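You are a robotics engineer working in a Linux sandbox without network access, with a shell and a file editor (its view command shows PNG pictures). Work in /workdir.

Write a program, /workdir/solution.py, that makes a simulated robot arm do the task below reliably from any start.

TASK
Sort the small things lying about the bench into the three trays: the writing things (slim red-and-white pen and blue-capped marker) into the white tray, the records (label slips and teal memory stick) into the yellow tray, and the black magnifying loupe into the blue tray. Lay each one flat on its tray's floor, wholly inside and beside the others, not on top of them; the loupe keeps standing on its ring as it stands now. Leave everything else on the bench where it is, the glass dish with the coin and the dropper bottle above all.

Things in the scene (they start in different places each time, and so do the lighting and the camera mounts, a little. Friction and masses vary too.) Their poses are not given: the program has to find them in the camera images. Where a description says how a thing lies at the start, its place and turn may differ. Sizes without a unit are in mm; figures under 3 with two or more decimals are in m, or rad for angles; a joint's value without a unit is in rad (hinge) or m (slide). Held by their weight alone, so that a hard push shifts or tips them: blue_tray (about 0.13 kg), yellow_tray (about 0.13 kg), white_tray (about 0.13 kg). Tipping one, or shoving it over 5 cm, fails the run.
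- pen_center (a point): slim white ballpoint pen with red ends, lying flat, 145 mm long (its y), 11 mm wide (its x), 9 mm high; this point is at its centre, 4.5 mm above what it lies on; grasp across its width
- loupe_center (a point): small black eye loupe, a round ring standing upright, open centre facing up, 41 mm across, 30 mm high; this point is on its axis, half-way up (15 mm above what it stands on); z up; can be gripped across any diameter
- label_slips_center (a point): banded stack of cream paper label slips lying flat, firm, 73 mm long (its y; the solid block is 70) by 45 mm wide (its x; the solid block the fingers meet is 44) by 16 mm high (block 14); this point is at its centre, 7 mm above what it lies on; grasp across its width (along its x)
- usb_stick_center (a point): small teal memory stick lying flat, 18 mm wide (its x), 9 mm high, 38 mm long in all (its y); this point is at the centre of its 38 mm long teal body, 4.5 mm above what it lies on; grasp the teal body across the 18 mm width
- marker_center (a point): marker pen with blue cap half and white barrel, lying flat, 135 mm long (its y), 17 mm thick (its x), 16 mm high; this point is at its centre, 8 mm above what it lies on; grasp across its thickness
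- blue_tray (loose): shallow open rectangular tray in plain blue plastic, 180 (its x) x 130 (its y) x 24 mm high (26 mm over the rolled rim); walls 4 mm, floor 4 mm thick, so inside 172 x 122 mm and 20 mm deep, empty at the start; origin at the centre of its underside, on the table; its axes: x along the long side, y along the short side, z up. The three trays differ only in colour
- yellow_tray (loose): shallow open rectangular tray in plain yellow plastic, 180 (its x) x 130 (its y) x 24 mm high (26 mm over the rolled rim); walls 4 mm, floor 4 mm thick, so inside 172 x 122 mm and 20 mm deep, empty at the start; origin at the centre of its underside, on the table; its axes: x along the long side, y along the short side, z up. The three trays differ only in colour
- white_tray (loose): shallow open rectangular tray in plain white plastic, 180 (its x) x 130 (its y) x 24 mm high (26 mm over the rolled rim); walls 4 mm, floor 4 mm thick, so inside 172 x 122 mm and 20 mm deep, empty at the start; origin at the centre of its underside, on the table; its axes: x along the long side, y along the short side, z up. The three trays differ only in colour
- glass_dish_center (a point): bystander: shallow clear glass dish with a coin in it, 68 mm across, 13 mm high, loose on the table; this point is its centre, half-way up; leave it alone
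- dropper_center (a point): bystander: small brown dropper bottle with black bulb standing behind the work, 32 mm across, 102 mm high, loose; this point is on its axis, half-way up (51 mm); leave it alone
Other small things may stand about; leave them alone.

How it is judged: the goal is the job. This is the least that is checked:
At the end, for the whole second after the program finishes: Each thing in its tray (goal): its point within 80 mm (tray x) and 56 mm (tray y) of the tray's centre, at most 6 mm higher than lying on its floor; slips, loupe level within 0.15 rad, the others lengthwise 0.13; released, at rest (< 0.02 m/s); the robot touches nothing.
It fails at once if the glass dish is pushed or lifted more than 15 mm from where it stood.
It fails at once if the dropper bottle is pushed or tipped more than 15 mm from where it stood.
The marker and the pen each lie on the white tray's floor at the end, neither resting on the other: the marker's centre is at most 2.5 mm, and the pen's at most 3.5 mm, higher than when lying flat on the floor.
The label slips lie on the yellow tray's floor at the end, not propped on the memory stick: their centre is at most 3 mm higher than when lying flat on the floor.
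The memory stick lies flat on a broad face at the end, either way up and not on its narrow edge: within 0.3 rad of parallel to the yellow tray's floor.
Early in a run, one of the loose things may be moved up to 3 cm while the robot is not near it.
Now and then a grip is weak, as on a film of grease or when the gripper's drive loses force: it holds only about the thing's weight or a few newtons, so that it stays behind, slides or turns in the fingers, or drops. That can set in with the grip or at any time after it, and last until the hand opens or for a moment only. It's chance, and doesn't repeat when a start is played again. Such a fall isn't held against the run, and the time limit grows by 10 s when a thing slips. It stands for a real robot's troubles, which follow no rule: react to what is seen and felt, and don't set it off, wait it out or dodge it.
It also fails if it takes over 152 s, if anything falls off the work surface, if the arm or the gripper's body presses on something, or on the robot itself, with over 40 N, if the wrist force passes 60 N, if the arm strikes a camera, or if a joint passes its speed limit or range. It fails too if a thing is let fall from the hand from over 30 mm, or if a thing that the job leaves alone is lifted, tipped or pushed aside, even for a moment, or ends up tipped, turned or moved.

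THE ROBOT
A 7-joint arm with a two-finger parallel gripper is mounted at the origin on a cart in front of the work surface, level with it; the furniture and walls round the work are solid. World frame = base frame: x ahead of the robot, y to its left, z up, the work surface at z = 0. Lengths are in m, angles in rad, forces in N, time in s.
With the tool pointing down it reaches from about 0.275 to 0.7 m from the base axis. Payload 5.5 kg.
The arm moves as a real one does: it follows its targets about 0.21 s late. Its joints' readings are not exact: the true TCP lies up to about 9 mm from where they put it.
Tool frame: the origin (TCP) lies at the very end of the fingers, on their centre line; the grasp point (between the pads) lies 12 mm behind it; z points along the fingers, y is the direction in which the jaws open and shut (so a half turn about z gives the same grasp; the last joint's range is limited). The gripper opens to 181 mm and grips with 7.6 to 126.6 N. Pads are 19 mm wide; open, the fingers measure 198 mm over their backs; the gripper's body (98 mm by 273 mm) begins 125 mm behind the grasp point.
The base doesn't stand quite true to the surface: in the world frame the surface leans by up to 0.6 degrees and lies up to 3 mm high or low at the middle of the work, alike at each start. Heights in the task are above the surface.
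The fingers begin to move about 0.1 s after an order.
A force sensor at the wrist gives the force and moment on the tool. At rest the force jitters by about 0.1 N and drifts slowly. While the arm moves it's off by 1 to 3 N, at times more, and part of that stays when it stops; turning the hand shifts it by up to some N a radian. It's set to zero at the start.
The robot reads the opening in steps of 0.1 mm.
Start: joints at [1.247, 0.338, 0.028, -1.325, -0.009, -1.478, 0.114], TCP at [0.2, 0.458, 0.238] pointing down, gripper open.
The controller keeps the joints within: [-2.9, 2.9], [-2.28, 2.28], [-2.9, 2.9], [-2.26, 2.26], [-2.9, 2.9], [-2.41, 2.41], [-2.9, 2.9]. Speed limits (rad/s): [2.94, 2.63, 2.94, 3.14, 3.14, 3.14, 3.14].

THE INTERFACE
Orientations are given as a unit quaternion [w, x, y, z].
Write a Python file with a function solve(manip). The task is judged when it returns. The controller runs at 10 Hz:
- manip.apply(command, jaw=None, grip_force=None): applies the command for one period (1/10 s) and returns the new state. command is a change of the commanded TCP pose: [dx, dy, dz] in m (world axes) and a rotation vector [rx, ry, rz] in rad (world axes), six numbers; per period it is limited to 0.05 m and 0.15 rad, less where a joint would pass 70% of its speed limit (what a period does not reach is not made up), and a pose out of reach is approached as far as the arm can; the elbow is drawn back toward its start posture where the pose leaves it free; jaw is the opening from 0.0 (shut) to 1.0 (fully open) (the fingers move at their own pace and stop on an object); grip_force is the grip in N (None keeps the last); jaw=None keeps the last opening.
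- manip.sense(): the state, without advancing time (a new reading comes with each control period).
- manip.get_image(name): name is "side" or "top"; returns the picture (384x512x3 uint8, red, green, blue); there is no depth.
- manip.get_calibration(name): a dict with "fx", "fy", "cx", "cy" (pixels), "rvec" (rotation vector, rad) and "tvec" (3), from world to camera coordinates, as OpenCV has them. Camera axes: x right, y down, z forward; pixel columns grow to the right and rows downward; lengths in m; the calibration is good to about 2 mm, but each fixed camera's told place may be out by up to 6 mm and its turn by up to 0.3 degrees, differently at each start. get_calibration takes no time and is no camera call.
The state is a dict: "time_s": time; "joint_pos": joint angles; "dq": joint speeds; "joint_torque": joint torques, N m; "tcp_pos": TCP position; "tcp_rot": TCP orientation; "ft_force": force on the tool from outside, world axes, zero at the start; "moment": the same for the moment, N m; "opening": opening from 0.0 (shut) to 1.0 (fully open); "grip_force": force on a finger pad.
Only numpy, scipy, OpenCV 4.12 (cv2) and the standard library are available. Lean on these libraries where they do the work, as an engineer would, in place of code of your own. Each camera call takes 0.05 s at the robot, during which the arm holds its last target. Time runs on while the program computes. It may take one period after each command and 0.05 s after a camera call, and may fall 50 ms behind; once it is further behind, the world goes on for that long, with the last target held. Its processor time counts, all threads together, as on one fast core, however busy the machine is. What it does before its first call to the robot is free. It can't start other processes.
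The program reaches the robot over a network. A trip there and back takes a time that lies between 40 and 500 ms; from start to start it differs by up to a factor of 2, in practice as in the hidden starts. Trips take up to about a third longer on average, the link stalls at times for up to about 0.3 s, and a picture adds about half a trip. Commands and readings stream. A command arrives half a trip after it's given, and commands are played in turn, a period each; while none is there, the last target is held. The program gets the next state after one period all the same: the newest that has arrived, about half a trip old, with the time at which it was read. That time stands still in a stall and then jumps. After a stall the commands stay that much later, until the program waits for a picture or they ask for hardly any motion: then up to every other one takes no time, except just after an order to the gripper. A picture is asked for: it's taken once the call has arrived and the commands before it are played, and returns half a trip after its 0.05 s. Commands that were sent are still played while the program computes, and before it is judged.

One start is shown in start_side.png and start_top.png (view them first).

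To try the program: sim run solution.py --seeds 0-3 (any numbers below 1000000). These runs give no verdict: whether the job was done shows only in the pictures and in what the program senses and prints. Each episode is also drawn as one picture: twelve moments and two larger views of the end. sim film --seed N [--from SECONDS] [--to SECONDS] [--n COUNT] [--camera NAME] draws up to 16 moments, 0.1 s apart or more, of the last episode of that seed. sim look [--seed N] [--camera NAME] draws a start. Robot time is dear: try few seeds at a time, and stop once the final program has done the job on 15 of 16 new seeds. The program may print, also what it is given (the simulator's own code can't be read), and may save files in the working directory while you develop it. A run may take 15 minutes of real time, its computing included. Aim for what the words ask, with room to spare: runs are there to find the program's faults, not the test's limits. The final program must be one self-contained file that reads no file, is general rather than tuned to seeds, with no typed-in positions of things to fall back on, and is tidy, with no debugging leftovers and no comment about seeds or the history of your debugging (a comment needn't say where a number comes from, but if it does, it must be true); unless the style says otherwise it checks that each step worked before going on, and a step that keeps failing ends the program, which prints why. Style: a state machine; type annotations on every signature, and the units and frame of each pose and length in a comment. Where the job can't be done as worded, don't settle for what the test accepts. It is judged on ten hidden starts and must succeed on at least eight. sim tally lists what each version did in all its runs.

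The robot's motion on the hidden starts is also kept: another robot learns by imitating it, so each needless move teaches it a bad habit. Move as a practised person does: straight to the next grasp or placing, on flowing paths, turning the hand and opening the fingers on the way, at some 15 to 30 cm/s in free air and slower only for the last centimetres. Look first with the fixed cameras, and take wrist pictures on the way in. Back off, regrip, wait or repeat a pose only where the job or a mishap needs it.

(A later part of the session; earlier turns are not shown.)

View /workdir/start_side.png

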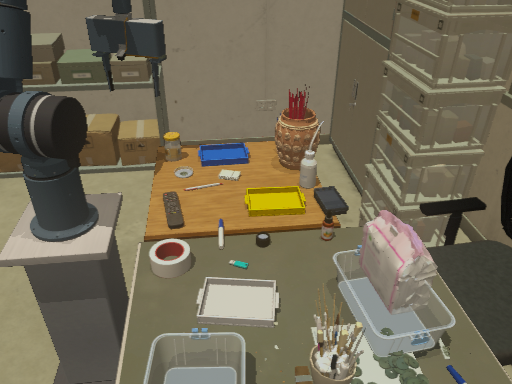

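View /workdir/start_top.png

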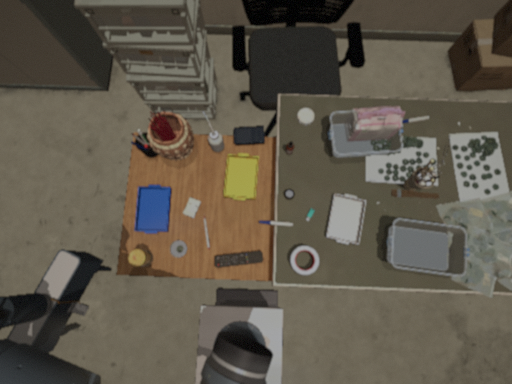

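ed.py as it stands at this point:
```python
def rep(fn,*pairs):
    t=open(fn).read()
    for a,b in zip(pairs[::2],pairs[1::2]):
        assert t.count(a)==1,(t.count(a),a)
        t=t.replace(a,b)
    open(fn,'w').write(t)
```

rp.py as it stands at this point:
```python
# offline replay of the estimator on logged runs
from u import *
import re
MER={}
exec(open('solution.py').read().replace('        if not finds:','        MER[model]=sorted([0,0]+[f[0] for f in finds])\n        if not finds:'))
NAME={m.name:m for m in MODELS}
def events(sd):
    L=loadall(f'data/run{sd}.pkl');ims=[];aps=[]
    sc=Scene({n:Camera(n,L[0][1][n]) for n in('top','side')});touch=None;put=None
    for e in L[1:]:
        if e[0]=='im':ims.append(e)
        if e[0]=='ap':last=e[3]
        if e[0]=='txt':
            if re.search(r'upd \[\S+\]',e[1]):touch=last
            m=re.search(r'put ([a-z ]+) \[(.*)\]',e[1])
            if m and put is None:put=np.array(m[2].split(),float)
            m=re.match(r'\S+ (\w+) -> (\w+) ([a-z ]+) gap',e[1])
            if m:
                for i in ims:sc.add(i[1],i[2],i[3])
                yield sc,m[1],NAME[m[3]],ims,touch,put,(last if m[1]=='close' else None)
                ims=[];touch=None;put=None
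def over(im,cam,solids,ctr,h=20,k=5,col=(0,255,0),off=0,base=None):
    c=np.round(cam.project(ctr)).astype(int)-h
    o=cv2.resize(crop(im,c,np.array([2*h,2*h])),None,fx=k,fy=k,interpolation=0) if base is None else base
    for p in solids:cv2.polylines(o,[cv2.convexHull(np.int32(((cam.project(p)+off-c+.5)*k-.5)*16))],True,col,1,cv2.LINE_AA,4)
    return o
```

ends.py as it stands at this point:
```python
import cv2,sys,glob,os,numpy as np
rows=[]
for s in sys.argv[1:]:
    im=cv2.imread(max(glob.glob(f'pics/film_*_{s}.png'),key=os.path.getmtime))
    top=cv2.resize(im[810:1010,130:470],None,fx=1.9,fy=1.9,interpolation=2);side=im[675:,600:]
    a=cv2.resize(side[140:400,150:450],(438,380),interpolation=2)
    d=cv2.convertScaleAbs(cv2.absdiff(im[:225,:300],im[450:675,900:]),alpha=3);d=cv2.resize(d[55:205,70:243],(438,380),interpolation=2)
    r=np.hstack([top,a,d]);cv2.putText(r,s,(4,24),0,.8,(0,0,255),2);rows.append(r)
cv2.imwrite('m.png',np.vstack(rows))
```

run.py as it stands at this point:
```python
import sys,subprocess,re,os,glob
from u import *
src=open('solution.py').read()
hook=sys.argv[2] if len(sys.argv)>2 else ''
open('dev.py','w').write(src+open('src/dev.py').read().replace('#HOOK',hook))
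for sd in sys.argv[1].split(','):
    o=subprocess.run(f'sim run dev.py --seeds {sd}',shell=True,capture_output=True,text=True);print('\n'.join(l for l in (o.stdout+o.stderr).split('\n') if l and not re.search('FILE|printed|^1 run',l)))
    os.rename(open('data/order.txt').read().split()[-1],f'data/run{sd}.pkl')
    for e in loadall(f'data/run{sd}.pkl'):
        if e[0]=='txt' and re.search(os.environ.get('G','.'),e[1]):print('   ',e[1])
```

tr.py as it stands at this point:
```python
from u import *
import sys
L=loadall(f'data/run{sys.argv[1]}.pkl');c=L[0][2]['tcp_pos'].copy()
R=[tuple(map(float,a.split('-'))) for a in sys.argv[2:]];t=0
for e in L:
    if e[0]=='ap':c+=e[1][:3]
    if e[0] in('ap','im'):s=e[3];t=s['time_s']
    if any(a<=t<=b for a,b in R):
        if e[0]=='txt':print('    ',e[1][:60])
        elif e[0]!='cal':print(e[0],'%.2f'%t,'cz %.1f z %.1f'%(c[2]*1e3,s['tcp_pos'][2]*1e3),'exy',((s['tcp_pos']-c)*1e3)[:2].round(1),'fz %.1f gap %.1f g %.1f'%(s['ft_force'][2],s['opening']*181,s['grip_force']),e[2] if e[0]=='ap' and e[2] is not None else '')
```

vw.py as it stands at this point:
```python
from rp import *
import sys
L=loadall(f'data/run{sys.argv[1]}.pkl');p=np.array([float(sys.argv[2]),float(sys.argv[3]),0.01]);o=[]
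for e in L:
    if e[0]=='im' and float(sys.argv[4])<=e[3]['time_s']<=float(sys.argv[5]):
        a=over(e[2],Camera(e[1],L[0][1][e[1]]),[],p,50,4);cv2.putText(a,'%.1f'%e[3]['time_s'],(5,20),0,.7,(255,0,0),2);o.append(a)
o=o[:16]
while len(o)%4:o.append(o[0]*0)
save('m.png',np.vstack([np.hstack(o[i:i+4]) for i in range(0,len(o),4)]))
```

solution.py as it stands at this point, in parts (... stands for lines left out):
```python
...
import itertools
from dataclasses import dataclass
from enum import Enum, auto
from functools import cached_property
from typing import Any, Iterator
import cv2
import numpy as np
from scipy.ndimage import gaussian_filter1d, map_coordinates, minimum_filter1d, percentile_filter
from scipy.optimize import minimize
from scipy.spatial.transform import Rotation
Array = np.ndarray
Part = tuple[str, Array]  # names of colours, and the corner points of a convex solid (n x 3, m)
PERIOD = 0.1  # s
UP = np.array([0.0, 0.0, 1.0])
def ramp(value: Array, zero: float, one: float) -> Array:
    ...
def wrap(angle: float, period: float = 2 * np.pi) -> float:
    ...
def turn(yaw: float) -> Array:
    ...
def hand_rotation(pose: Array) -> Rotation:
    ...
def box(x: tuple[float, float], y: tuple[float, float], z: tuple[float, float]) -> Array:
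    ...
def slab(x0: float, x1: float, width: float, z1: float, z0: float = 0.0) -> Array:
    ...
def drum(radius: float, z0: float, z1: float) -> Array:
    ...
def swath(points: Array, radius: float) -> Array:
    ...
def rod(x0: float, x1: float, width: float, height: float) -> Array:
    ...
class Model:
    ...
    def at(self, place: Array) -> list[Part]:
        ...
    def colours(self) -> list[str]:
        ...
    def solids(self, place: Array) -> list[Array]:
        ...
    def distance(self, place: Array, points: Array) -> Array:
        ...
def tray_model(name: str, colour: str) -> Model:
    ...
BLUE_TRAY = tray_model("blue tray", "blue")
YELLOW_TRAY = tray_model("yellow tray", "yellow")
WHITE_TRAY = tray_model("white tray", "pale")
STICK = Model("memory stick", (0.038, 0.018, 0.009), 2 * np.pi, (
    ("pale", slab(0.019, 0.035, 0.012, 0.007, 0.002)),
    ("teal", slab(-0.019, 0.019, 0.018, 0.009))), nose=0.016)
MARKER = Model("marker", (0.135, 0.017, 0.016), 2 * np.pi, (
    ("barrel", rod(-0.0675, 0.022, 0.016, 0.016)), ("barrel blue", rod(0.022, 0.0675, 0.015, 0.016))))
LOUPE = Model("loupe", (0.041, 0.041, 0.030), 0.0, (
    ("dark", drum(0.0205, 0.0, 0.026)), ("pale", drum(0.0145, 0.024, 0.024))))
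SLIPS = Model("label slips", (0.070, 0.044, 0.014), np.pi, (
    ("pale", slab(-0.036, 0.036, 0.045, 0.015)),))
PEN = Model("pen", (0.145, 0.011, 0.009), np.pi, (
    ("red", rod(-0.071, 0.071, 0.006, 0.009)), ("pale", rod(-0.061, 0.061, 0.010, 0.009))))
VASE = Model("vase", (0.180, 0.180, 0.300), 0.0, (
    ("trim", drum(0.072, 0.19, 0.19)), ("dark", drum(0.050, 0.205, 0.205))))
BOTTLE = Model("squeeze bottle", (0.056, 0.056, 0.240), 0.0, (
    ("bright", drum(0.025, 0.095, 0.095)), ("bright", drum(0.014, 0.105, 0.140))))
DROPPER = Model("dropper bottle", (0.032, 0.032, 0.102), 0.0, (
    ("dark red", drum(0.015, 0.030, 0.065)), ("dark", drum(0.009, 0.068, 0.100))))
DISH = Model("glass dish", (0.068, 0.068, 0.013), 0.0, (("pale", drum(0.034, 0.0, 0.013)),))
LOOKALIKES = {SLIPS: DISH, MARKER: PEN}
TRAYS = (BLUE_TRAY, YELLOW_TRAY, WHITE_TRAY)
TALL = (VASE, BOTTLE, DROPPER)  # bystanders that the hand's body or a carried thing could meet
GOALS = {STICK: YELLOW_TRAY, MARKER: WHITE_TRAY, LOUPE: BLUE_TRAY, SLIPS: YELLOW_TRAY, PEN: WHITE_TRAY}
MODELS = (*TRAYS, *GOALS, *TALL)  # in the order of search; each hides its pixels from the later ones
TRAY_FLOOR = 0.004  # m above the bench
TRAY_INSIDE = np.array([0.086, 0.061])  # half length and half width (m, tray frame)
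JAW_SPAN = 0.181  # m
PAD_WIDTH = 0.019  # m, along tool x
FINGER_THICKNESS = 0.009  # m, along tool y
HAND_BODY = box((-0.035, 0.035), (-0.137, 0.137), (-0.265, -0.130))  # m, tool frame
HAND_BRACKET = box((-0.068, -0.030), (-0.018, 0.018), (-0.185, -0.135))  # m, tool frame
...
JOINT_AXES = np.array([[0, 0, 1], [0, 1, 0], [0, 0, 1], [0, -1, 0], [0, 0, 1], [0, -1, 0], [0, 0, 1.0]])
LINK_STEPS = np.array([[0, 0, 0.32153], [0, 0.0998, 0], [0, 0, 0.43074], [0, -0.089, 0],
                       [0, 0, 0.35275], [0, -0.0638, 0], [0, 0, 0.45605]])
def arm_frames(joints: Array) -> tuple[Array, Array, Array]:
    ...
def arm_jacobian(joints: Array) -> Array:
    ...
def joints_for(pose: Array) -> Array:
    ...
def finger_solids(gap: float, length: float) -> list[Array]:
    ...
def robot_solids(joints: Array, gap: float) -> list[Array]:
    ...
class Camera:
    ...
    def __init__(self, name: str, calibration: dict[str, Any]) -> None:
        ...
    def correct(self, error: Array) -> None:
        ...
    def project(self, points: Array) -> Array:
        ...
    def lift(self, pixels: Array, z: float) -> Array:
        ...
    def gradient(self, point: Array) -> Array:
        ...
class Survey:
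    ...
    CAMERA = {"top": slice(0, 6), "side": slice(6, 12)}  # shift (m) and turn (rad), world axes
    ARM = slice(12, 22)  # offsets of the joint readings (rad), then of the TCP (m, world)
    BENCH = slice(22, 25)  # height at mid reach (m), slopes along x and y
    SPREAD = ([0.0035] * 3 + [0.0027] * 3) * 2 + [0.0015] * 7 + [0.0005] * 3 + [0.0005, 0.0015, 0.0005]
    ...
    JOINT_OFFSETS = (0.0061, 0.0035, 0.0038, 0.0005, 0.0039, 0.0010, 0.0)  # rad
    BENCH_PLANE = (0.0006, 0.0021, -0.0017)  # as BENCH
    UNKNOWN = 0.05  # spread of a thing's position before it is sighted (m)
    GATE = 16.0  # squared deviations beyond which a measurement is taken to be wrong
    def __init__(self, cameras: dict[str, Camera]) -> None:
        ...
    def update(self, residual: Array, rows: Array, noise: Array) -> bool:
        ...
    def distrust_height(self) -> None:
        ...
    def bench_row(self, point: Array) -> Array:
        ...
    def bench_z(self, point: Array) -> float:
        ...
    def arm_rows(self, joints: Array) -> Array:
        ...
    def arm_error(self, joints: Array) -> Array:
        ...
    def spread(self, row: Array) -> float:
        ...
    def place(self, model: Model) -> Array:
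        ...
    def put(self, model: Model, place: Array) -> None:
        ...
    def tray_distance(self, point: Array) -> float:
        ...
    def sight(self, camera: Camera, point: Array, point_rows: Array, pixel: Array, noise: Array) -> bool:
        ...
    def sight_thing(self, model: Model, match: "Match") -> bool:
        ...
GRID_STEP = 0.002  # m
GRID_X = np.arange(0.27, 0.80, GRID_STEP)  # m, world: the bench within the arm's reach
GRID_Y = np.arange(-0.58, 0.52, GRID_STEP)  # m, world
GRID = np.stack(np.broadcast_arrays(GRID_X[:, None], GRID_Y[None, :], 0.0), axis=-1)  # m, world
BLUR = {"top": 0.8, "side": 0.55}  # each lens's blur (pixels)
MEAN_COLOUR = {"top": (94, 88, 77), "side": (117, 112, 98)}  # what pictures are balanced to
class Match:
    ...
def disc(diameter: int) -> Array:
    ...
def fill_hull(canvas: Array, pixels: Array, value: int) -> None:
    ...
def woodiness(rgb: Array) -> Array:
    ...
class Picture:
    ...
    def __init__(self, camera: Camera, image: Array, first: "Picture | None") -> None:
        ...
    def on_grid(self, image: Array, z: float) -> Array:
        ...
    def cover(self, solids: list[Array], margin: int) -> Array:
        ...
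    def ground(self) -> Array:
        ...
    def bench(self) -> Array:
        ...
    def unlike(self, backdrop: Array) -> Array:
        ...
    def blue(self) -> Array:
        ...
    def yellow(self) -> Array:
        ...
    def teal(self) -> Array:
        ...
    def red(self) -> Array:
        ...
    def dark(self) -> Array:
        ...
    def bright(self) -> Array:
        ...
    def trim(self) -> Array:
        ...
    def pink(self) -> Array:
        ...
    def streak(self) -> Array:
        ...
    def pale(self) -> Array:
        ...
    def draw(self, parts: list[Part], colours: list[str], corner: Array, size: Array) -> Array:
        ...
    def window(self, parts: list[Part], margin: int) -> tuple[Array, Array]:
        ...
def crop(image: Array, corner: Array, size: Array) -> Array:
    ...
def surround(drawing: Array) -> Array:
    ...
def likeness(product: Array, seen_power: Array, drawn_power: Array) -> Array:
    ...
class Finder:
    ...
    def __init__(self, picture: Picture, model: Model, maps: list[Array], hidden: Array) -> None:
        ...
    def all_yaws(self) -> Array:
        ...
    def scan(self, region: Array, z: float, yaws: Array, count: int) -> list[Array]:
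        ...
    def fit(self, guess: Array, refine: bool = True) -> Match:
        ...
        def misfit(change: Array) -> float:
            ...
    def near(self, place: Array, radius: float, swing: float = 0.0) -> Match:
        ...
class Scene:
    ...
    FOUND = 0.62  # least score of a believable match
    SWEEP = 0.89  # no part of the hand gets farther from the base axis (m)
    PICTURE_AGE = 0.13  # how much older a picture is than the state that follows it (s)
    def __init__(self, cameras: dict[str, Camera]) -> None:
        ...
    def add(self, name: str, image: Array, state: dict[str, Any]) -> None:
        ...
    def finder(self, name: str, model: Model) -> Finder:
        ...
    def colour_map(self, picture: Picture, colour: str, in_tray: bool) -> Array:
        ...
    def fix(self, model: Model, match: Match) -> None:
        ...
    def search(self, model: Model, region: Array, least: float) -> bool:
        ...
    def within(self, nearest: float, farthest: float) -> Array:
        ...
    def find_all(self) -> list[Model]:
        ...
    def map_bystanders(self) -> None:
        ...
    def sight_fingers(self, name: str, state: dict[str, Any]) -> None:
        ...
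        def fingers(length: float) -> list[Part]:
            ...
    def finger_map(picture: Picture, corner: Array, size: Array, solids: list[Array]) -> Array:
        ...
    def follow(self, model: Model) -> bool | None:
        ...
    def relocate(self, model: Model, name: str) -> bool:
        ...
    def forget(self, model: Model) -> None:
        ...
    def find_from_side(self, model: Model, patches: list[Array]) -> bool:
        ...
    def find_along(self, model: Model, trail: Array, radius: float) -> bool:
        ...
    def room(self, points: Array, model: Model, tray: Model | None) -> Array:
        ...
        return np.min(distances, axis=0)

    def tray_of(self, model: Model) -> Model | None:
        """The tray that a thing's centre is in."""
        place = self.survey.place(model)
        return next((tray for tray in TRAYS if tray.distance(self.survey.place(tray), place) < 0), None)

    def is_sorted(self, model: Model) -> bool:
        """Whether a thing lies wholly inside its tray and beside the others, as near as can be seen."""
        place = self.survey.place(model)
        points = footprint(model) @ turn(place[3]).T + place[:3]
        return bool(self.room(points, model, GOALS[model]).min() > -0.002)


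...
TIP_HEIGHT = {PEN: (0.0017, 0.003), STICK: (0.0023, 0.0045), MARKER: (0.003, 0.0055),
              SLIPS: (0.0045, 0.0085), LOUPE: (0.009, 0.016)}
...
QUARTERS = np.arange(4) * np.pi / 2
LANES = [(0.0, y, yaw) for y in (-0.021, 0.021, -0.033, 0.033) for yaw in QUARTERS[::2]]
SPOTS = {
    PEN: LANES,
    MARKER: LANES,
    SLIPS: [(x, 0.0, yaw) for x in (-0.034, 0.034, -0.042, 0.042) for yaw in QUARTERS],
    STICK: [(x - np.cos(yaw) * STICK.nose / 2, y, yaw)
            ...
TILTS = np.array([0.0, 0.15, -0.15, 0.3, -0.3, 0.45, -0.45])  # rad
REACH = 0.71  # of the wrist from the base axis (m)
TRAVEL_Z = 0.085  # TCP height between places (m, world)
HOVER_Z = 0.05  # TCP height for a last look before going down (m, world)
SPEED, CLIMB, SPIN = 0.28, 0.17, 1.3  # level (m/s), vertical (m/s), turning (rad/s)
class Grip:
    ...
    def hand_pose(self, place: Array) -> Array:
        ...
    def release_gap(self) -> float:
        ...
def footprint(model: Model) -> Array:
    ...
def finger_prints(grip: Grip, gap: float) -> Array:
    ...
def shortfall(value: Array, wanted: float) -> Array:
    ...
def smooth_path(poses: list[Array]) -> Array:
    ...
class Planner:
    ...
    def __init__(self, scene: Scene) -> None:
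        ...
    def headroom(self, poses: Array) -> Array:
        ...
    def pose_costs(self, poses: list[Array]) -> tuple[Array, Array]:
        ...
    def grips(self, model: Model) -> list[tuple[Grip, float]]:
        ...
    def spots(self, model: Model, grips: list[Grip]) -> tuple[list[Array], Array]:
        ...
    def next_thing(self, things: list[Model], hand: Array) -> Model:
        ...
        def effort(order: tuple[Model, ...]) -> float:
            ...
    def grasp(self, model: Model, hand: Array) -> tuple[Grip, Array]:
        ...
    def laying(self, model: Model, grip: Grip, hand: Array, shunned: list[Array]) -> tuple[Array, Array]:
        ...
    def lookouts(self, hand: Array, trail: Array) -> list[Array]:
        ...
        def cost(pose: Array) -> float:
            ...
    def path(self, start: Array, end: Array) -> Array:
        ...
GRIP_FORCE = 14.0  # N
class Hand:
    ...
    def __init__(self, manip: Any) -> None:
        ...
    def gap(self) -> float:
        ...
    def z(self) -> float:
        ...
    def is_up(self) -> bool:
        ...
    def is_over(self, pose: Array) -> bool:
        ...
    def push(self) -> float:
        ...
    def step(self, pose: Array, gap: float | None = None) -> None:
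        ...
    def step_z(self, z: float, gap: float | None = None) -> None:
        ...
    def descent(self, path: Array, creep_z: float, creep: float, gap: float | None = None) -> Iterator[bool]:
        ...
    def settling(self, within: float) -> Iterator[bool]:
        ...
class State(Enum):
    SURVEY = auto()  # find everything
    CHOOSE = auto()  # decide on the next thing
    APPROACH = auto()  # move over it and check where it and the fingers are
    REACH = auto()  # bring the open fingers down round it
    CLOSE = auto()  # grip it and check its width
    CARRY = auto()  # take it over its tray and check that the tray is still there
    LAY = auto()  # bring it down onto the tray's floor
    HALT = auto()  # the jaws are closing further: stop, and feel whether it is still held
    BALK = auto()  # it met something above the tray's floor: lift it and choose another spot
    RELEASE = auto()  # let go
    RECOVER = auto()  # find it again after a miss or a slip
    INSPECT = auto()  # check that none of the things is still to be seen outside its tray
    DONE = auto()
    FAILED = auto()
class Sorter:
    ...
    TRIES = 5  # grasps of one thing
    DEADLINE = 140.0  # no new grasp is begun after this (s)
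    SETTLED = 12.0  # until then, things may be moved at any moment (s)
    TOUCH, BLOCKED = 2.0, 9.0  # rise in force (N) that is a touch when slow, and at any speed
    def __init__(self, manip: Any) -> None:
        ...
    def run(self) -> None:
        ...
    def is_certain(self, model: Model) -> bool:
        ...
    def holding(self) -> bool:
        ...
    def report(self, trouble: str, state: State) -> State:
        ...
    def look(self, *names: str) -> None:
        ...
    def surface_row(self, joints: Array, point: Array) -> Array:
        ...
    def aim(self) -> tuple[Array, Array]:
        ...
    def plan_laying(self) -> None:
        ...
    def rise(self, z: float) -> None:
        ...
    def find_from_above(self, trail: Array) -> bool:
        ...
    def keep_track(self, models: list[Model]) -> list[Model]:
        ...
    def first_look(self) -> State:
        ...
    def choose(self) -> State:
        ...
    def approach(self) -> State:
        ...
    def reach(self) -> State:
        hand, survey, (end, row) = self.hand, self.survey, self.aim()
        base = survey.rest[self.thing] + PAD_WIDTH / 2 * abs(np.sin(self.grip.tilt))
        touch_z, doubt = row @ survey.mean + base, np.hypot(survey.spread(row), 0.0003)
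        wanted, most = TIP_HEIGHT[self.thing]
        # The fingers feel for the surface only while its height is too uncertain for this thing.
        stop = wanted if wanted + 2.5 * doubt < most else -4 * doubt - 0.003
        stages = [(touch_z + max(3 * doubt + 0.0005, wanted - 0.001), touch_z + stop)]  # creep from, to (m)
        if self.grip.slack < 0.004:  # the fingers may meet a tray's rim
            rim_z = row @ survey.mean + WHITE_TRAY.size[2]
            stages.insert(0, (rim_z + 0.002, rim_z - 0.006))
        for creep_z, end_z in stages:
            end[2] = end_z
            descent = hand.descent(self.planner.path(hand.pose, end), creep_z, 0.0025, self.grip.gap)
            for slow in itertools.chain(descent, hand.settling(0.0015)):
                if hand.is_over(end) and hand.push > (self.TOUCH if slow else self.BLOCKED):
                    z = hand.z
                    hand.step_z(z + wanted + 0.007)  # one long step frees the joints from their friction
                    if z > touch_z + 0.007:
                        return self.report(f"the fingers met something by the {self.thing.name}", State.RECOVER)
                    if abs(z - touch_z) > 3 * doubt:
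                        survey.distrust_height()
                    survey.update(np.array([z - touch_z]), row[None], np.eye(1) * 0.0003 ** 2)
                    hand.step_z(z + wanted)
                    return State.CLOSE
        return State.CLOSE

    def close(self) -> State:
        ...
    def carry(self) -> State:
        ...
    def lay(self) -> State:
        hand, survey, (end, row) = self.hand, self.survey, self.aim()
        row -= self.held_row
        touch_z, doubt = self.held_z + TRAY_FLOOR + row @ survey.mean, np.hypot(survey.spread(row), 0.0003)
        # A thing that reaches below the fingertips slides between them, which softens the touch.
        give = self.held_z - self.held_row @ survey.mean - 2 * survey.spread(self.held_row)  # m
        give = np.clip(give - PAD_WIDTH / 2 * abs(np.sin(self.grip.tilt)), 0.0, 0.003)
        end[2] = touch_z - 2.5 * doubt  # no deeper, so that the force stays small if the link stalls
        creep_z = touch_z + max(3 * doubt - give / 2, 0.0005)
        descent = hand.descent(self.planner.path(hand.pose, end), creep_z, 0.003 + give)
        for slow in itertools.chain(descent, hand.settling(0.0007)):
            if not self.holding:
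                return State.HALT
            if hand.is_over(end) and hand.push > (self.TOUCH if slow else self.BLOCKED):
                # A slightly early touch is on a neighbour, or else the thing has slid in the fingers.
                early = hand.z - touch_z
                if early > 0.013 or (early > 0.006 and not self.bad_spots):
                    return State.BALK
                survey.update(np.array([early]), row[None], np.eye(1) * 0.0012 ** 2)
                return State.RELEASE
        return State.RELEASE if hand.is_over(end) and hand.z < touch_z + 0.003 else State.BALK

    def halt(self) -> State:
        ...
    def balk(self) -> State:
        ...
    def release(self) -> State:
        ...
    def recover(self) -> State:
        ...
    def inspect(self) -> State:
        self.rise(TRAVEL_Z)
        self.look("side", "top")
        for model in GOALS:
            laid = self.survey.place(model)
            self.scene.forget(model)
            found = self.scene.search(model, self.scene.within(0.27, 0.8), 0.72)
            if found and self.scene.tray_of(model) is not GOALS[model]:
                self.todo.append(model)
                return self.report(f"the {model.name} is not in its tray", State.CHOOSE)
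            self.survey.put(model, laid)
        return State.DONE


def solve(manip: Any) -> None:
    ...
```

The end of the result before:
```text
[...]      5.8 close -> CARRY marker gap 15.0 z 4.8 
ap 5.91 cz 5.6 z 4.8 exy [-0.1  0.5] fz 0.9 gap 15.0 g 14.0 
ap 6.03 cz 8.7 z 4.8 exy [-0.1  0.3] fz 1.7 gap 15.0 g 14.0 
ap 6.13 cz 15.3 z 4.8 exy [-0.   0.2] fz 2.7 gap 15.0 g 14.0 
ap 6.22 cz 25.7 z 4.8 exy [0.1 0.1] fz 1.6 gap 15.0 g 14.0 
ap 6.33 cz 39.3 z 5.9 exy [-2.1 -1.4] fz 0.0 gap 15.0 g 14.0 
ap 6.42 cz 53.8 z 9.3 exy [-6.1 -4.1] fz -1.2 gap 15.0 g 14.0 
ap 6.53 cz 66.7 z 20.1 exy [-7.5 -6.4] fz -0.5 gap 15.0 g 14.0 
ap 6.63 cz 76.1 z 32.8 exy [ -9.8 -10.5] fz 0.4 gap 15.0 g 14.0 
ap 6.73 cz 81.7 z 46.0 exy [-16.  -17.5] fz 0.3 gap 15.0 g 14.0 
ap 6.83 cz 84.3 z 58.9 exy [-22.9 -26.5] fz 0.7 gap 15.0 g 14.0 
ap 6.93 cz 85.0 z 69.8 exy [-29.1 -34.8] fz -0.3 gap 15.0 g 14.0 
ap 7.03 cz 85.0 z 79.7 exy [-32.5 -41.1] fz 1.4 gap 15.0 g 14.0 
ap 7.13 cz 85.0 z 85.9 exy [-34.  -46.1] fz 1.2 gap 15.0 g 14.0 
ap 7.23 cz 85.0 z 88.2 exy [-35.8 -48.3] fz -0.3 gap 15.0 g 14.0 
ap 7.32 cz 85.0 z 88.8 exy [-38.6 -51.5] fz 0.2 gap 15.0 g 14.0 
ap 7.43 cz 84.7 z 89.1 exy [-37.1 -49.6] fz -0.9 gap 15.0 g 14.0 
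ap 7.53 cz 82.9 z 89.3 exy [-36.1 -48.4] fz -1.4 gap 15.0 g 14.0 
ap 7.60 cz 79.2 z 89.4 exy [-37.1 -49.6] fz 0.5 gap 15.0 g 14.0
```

```bash
cd /workdir; python3 - <<'E'
from ed import rep
rep('solution.py','''            laid = self.survey.place(model)
            self.scene.forget(model)
            found = self.scene.search(model, self.scene.within(0.27, 0.8), 0.72)
            if found and self.scene.tray_of(model) is not GOALS[model]:
''','''            if self.scene.has_strayed(model):
''','''            self.survey.put(model, laid)
        return State.DONE''','''        return State.DONE''',
'''    def is_sorted(''','''    def has_strayed(self, model: Model) -> bool:
        """Whether both cameras see a thing outside its tray; if so, that becomes its known place."""
        laid = self.survey.place(model)
        self.forget(model)
        if self.search(model, self.within(0.27, 0.8), 0.72) and self.tray_of(model) is not GOALS[model]:
            aside = self.finder("side", model).fit(self.survey.place(model), refine=False)
            if aside.score > 0.75 and aside.seen > 0.8:
                return True
        self.survey.put(model, laid)
        return False

    def is_sorted(''')
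E
python3 - <<'E'
from rp import *
d=load(3);sc=Scene({n:Camera(n,d[n+'_cal']) for n in('top','side')})
for n in('top','side'): sc.add(n,d[n][0],d['s'])
sc.find_all()
for n in('top','side'): sc.add(n,d[n][1],d['s'])
print('unsorted things flagged:',[sc.has_strayed(m) for m in GOALS])
E
md5sum solution.py; sim run solution.py --seeds 400-403 | grep -v 'drawn\|printed'; python3 ends.py 400 401 402 403
```

View /workdir/m.png

```text
unsorted things flagged: [True, True, True, True, True]
1ea047af9dcb1fb90ac71e34684b8055  solution.py
seed 400: ran (44.61 s, 1.12 s of it while the program computed)
  peaks (forces smoothed over 0.04 s; joint_speed as a share of its limit): {'wrist_N': 28.23, 'joint_speed': 0.45}
    All five things are in their trays.
seed 401: ran (43.99 s, 1.27 s of it while the program computed)
  peaks (forces smoothed over 0.04 s; joint_speed as a share of its limit): {'wrist_N': 26.77, 'joint_speed': 0.47}
    All five things are in their trays.
seed 402: ran (44.61 s, 1.07 s of it while the program computed)
  peaks (forces smoothed over 0.04 s; joint_speed as a share of its limit): {'wrist_N': 22.94, 'joint_speed': 0.43}
    All five things are in their trays.
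seed 403: ran (45.92 s, 1.61 s of it while the program computed)
  peaks (forces smoothed over 0.04 s; joint_speed as a share of its limit): {'wrist_N': 26.22, 'joint_speed': 0.45}
    All five things are in their trays.
4 run
```

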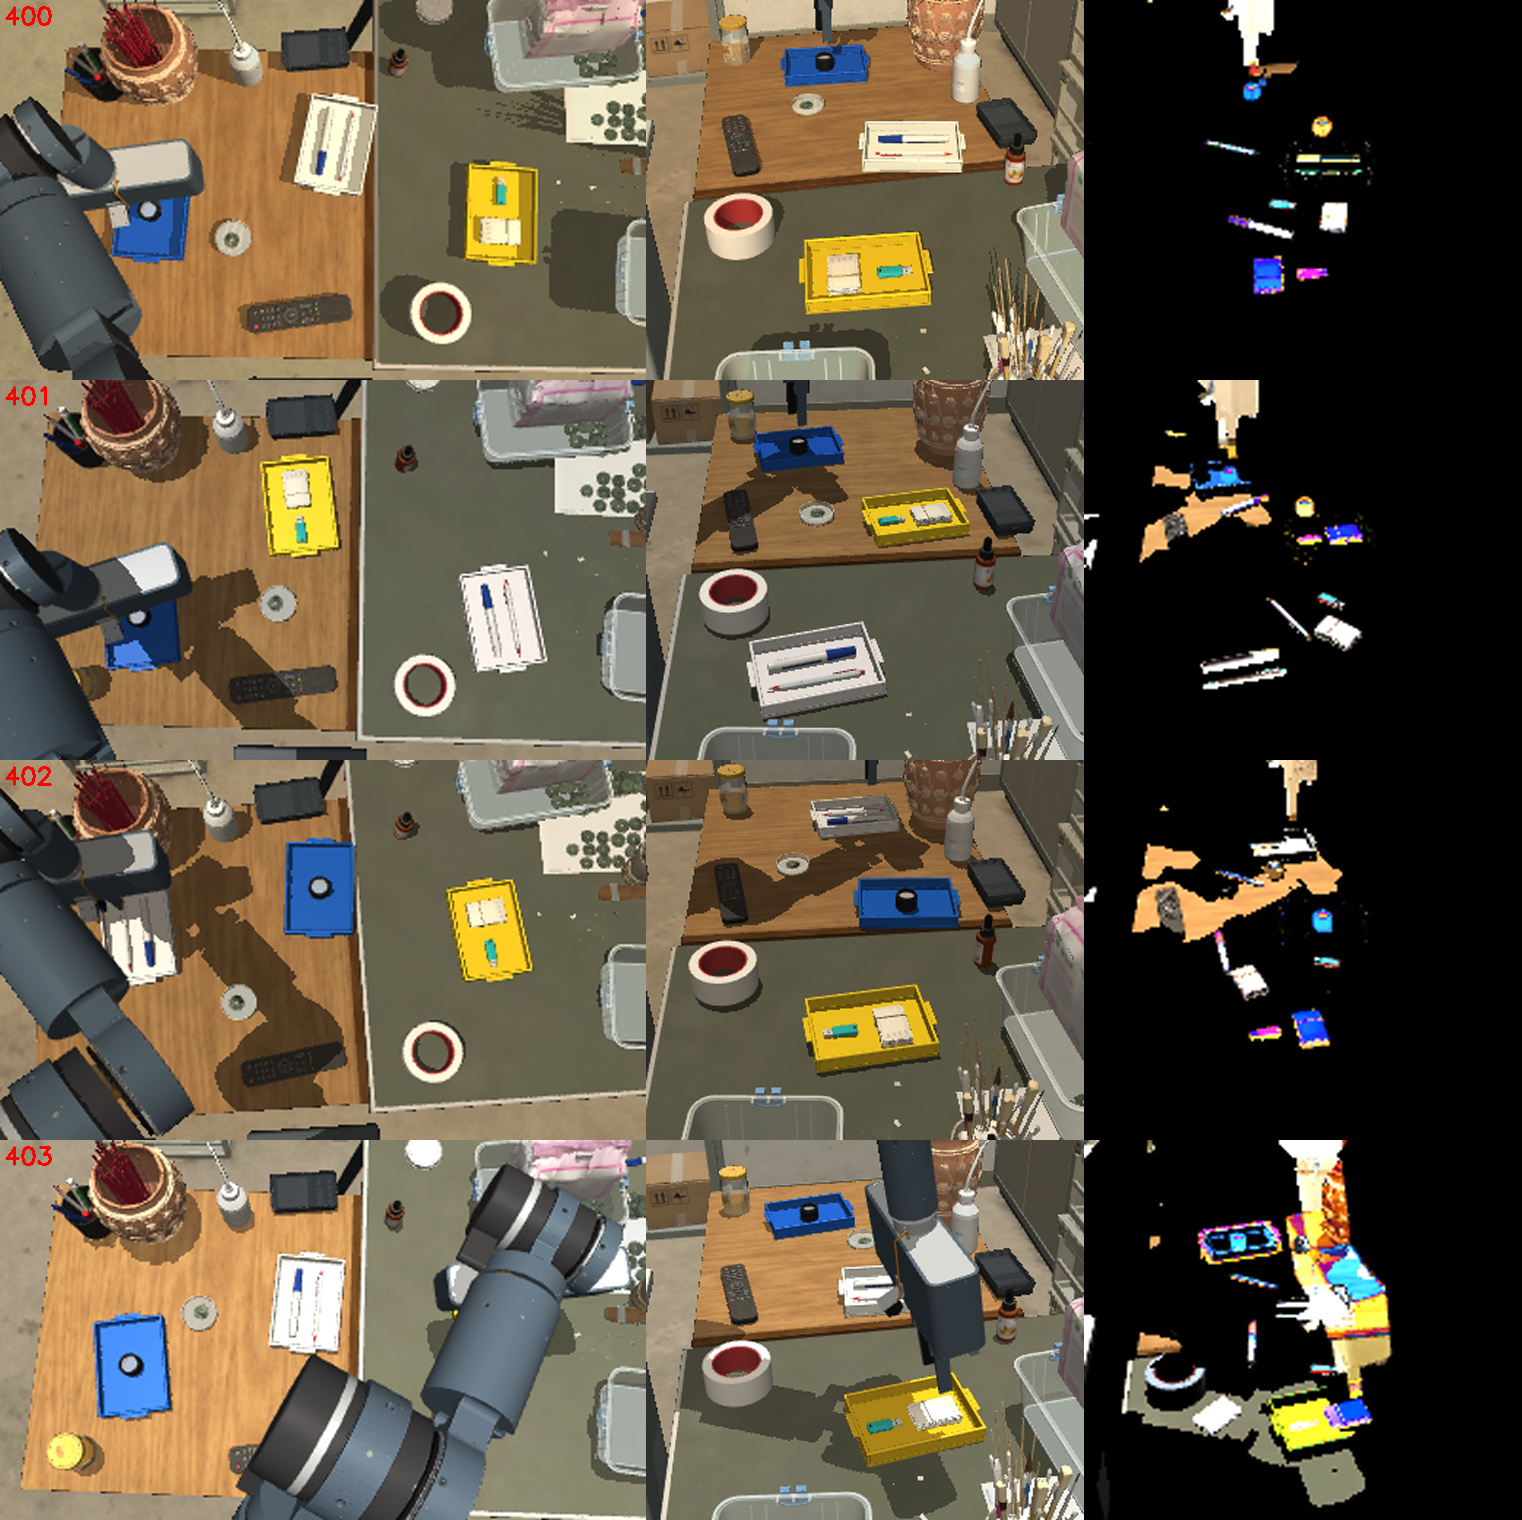

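```bash
cd /workdir; sim run solution.py --seeds 404-407 | grep -v 'drawn\|printed'; python3 ends.py 404 405 406 407
```

View /workdir/m.png

```text
seed 404: ran (46.88 s, 1.12 s of it while the program computed)
  peaks (forces smoothed over 0.04 s; joint_speed as a share of its limit): {'wrist_N': 48.52, 'joint_speed': 0.5}
    All five things are in their trays.
seed 405: ran (44.46 s, 1.32 s of it while the program computed)
  peaks (forces smoothed over 0.04 s; joint_speed as a share of its limit): {'wrist_N': 20.59, 'joint_speed': 0.43}
    All five things are in their trays.
seed 406: ran (47.27 s, 1.32 s of it while the program computed)
  peaks (forces smoothed over 0.04 s; joint_speed as a share of its limit): {'wrist_N': 24.28, 'joint_speed': 0.55}
    All five things are in their trays.
seed 407: ran (48.63 s, 1.65 s of it while the program computed)
  peaks (forces smoothed over 0.04 s; joint_speed as a share of its limit): {'wrist_N': 33.57, 'joint_speed': 0.46}
    All five things are in their trays.
4 run
```

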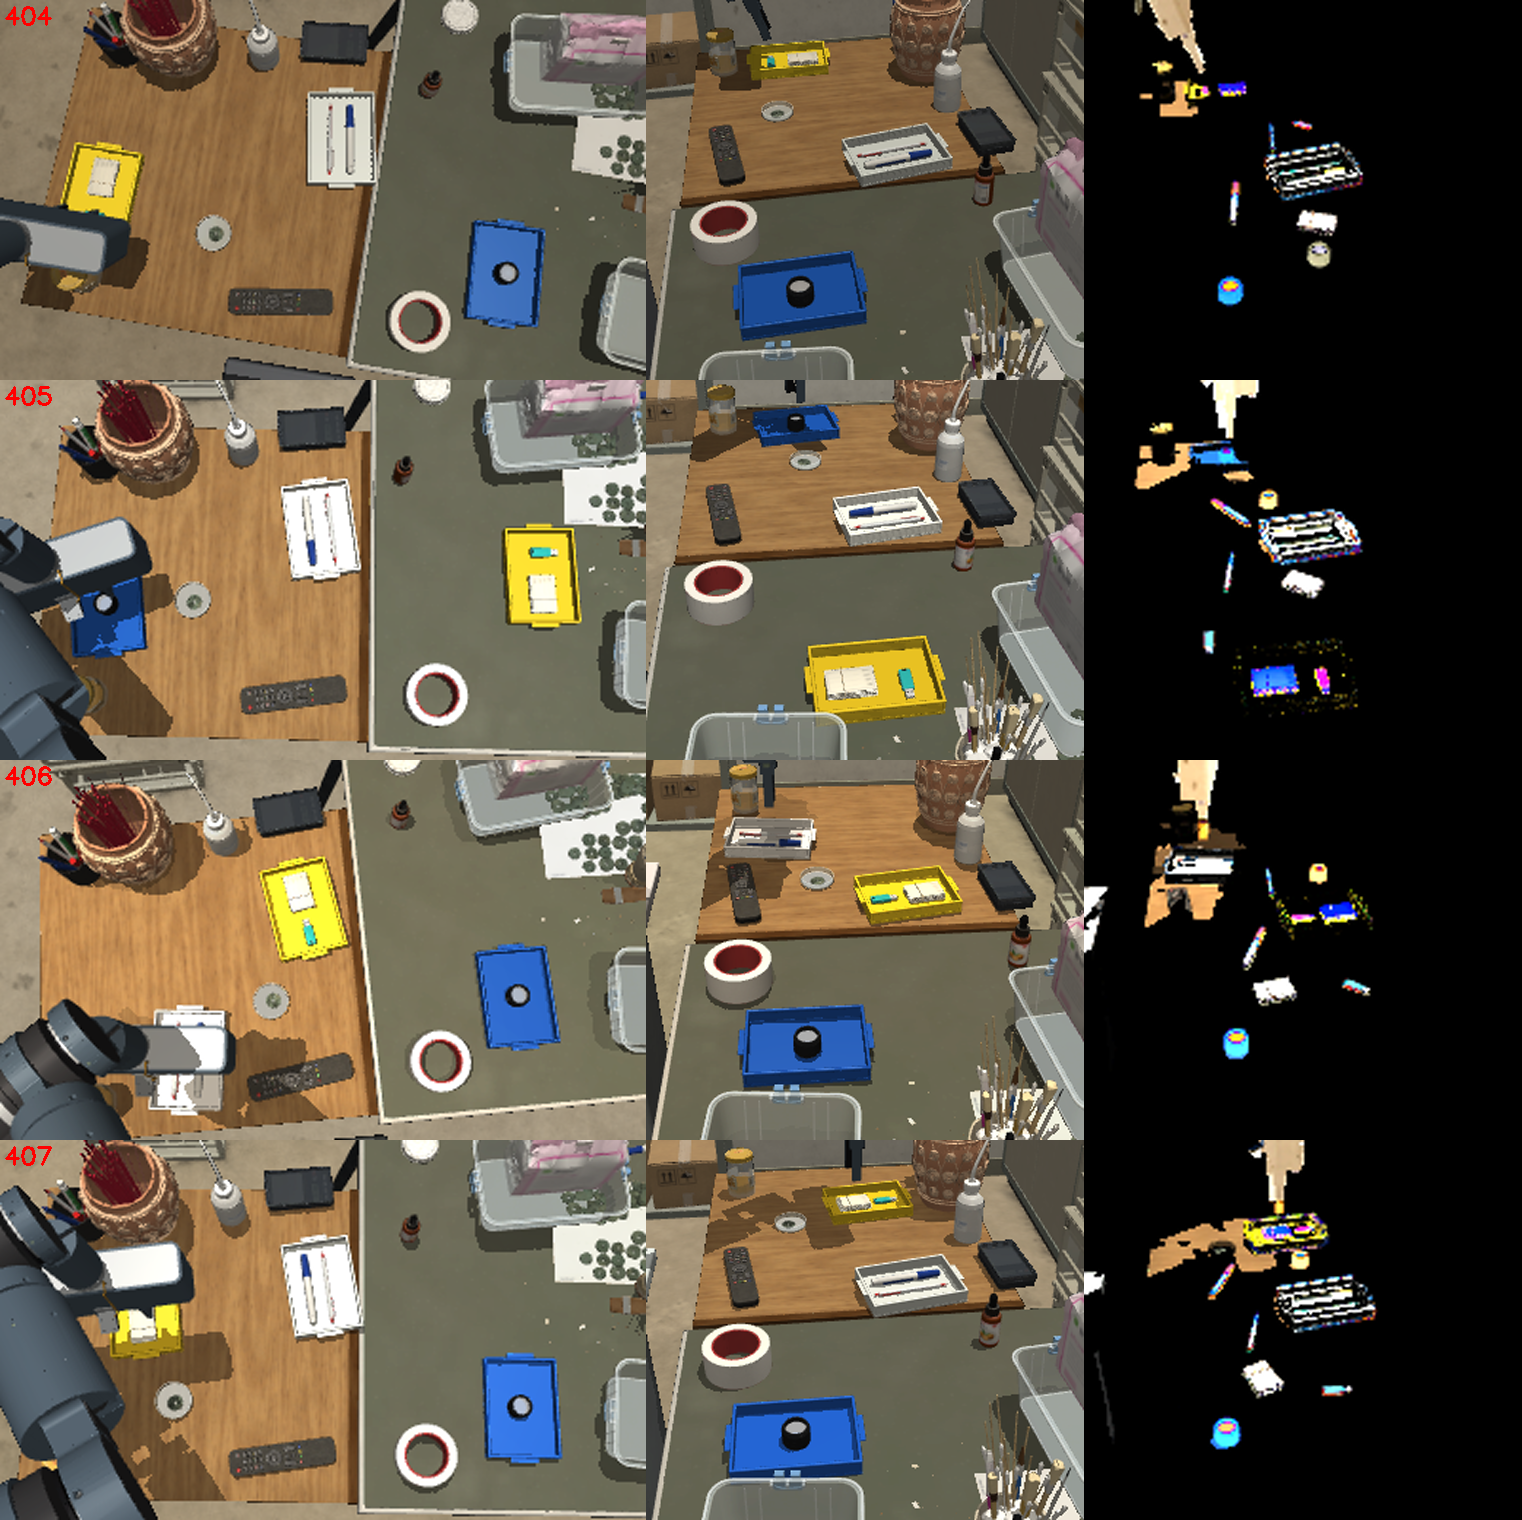

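```bash
cd /workdir; G='upd \[\S+\]|!!!|choose' python3 run.py 404; python3 tr.py 404 0-60 | awk '{l[NR]=$0;for(i=1;i<NF;i++)if($i=="fz"&&$(i+1)>28)for(k=NR-7;k<=NR+1;k++)m[k]=1}END{for(k=1;k<=NR;k++)if(m[k])print l[k]}'; python3 vw.py 404 .37 .5 0 1; cp m.png m2.png;  python3 vw.py 404 .37 .5 44 60; python3 -c "
import cv2,numpy as np
cv2.imwrite('m.png',np.hstack([cv2.imread(f)[:,:800] for f in('m2.png','m.png')]))"
```

View /workdir/m.png

```text
seed 404: ran (50.78 s, 1.22 s of it while the program computed)
  peaks (forces smoothed over 0.04 s; joint_speed as a share of its limit): {'wrist_N': 52.56, 'joint_speed': 0.5}
    24.6 s: the loupe slipped out
    All five things are in their trays.
seed 404 drawn, picture: /workdir/pics/film_127_404.png
    1.2 choose -> APPROACH pen gap 181.0 z 238.1 ([0.583, 0.137, 0.0, 1.482, 0.0], {'offset': 0.0, 'angle': 6.283, 'width': 0.011, 'gap': 0.039, 'tilt': 0.0, 'slack': 0.014})
    7.3   upd [0.15] True 0.0003
    12.2   upd [-0.25] True 0.0012
    12.7 choose -> REACH marker gap 18.0 z 7.4 ([0.473, -0.119, 0.001, 1.45, 0.0], {'offset': 0.0, 'angle': 6.283, 'width': 0.017, 'gap': 0.045, 'tilt': 0.0, 'slack': 0.014})
    20.0 choose -> REACH loupe gap 24.1 z 8.4 ([0.615, -0.317, 0.001, 0.393, 0.0], {'offset': 0.0, 'angle': 6.676, 'width': 0.041, 'gap': 0.069, 'tilt': 0.0, 'slack': 0.013})
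    24.6 !!! the loupe slipped out
    25.1 choose -> REACH loupe gap 17.3 z 79.5 ([0.61, -0.319, 0.001, 0.196, 0.0], {'offset': 0.0, 'angle': 6.48, 'width': 0.041, 'gap': 0.069, 'tilt': 0.0, 'slack': 0.013})
    30.3   upd [-0.32] True 0.0012
    30.7 choose -> REACH label slips gap 48.8 z 16.4 ([0.609, -0.235, 0.001, -0.401, 0.0], {'offset': 0.0, 'angle': 3.142, 'width': 0.044, 'gap': 0.072, 'tilt': 0.0, 'slack': 0.014})
    38.9   upd [-0.27] True 0.0012
    39.4 choose -> REACH memory stick gap 54.4 z 9.6 ([0.67, 0.17, 0.001, 0.829, -0.3], {'offset': 0.0, 'angle': 10.996, 'width': 0.038, 'gap': 0.098, 'tilt': -0.3, 'slack': 0.014})
    47.0   upd [-0.29] True 0.0012
    47.4 choose -> INSPECT memory stick gap 46.7 z 10.8 ([0.428, 0.395, 0.004, -0.015, -0.3], {'offset': 0.0, 'angle': 10.996, 'width': 0.037, 'gap': 0.098, 'tilt': -0.3, 'slack': 0.014})
ap 11.47 cz 8.5 z 13.8 exy [0.1 0.2] fz -0.9 gap 9.1 g 14.0 
ap 11.60 cz 8.2 z 11.6 exy [0.2 0.2] fz -0.6 gap 9.1 g 14.0 
ap 11.71 cz 7.9 z 10.0 exy [0.  0.2] fz -0.2 gap 9.1 g 14.0 
ap 11.81 cz 7.6 z 8.7 exy [-0.2  0.2] fz -0.8 gap 9.1 g 14.0 
ap 11.88 cz 7.3 z 7.9 exy [-0.4  0.2] fz -0.3 gap 9.1 g 14.0 
ap 11.88 cz 7.0 z 7.9 exy [-0.4  0.2] fz -0.3 gap 9.1 g 14.0 
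ap 11.88 cz 7.0 z 7.9 exy [-0.4  0.2] fz -0.3 gap 9.1 g 14.0 
ap 12.22 cz 7.0 z 7.3 exy [-0.2  0.1] fz 44.3 gap 9.1 g 30.3 
     12.2   upd [-0.25] True 0.0012
     12.2 lay -> RELEASE pen gap 9.1 z 7.3 
ap 12.30 cz 11.3 z 7.3 exy [-0.2  0.1] fz 46.7 gap 9.1 g 31.1 0.1119236686744853
     12.3   put pen [ 0.649 -0.015  0.005  0.145]
```

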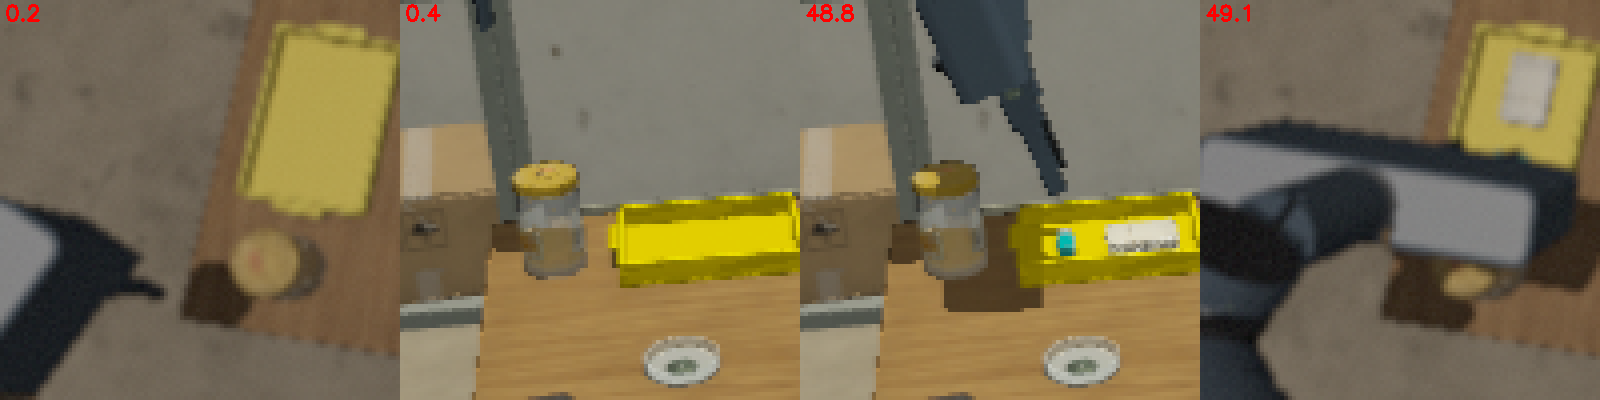

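```bash
cd /workdir; python3 tr.py 404 7.1-8.2; python3 - <<'E'
from ed import rep
rep('solution.py','''        end[2] = touch_z - 2.5 * doubt  # no deeper, so that the force stays small if the link stalls
        creep_z = touch_z + max(3 * doubt - give / 2, 0.0005)
''','''        # The fingertips themselves stop short of the floor, so the force stays small if the link stalls.
        end[2] = touch_z - min(2.5 * doubt, give - 0.0013)
        creep_z = max(touch_z + 3 * doubt - give / 2, touch_z + 0.0005, end[2])
''','max(3 * doubt + 0.0005, wanted - 0.001)','max(2.5 * doubt + 0.0005, wanted - 0.001)','creep_z, 0.0025, self.grip.gap','creep_z, 0.002, self.grip.gap')
E
G='upd \[\S+\]|!!!|lay |close' python3 run.py 404
```

```text
ap 7.14 cz 1.9 z 3.3 exy [0.2 0.3] fz -0.3 gap 39.0 g 0.0 
ap 7.25 cz 1.7 z 3.0 exy [0.2 0.2] fz 3.7 gap 39.0 g 2.0 
ap 7.33 cz 11.7 z 3.0 exy [0.2 0.2] fz 8.7 gap 39.0 g 4.5 
     7.3   upd [0.15] True 0.0003
ap 7.43 cz 4.7 z 2.9 exy [0.2 0.2] fz 15.1 gap 38.9 g 7.7 
     7.4 reach -> CLOSE pen gap 38.9 z 2.9 
ap 7.53 cz 4.7 z 2.9 exy [0.3 0.2] fz 18.7 gap 38.9 g 9.6 0.0
im 7.82 cz 4.7 z 2.9 exy [ 0.6 -0.5] fz 9.9 gap 24.0 g 5.1 
ap 7.91 cz 4.7 z 2.9 exy [ 0.5 -0.6] fz 11.3 gap 9.3 g 16.6 
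     7.9 close -> CARRY pen gap 9.3 z 2.9 
ap 8.03 cz 5.7 z 2.9 exy [ 0.5 -0.6] fz 12.7 gap 9.3 g 16.9 
ap 8.11 cz 8.8 z 2.9 exy [ 0.6 -0.6] fz 13.4 gap 9.3 g 17.1 
seed 404: ran (47.01 s, 1.24 s of it while the program computed)
  peaks (forces smoothed over 0.04 s; joint_speed as a share of its limit): {'wrist_N': 23.87, 'joint_speed': 0.5}
    All five things are in their trays.
seed 404 drawn, picture: /workdir/pics/film_128_404.png
    7.7   upd [0.13] True 0.0003
    8.3 close -> CARRY pen gap 9.3 z 2.9 
    12.2 lay -> RELEASE pen gap 9.1 z 9.1 
    16.3 close -> LAY marker gap 15.1 z 5.0 
    19.6 lay -> RELEASE marker gap 15.1 z 9.6 
    23.5 close -> LAY loupe gap 39.7 z 13.7 
    26.5 lay -> RELEASE loupe gap 39.7 z 16.8 
    30.3 close -> LAY label slips gap 44.9 z 6.6 
    35.0 lay -> RELEASE label slips gap 44.9 z 9.2 
    39.2 close -> LAY memory stick gap 37.5 z 8.0 
    43.0   upd [-0.1] True 0.0012
    43.0 lay -> RELEASE memory stick gap 37.4 z 11.8
```

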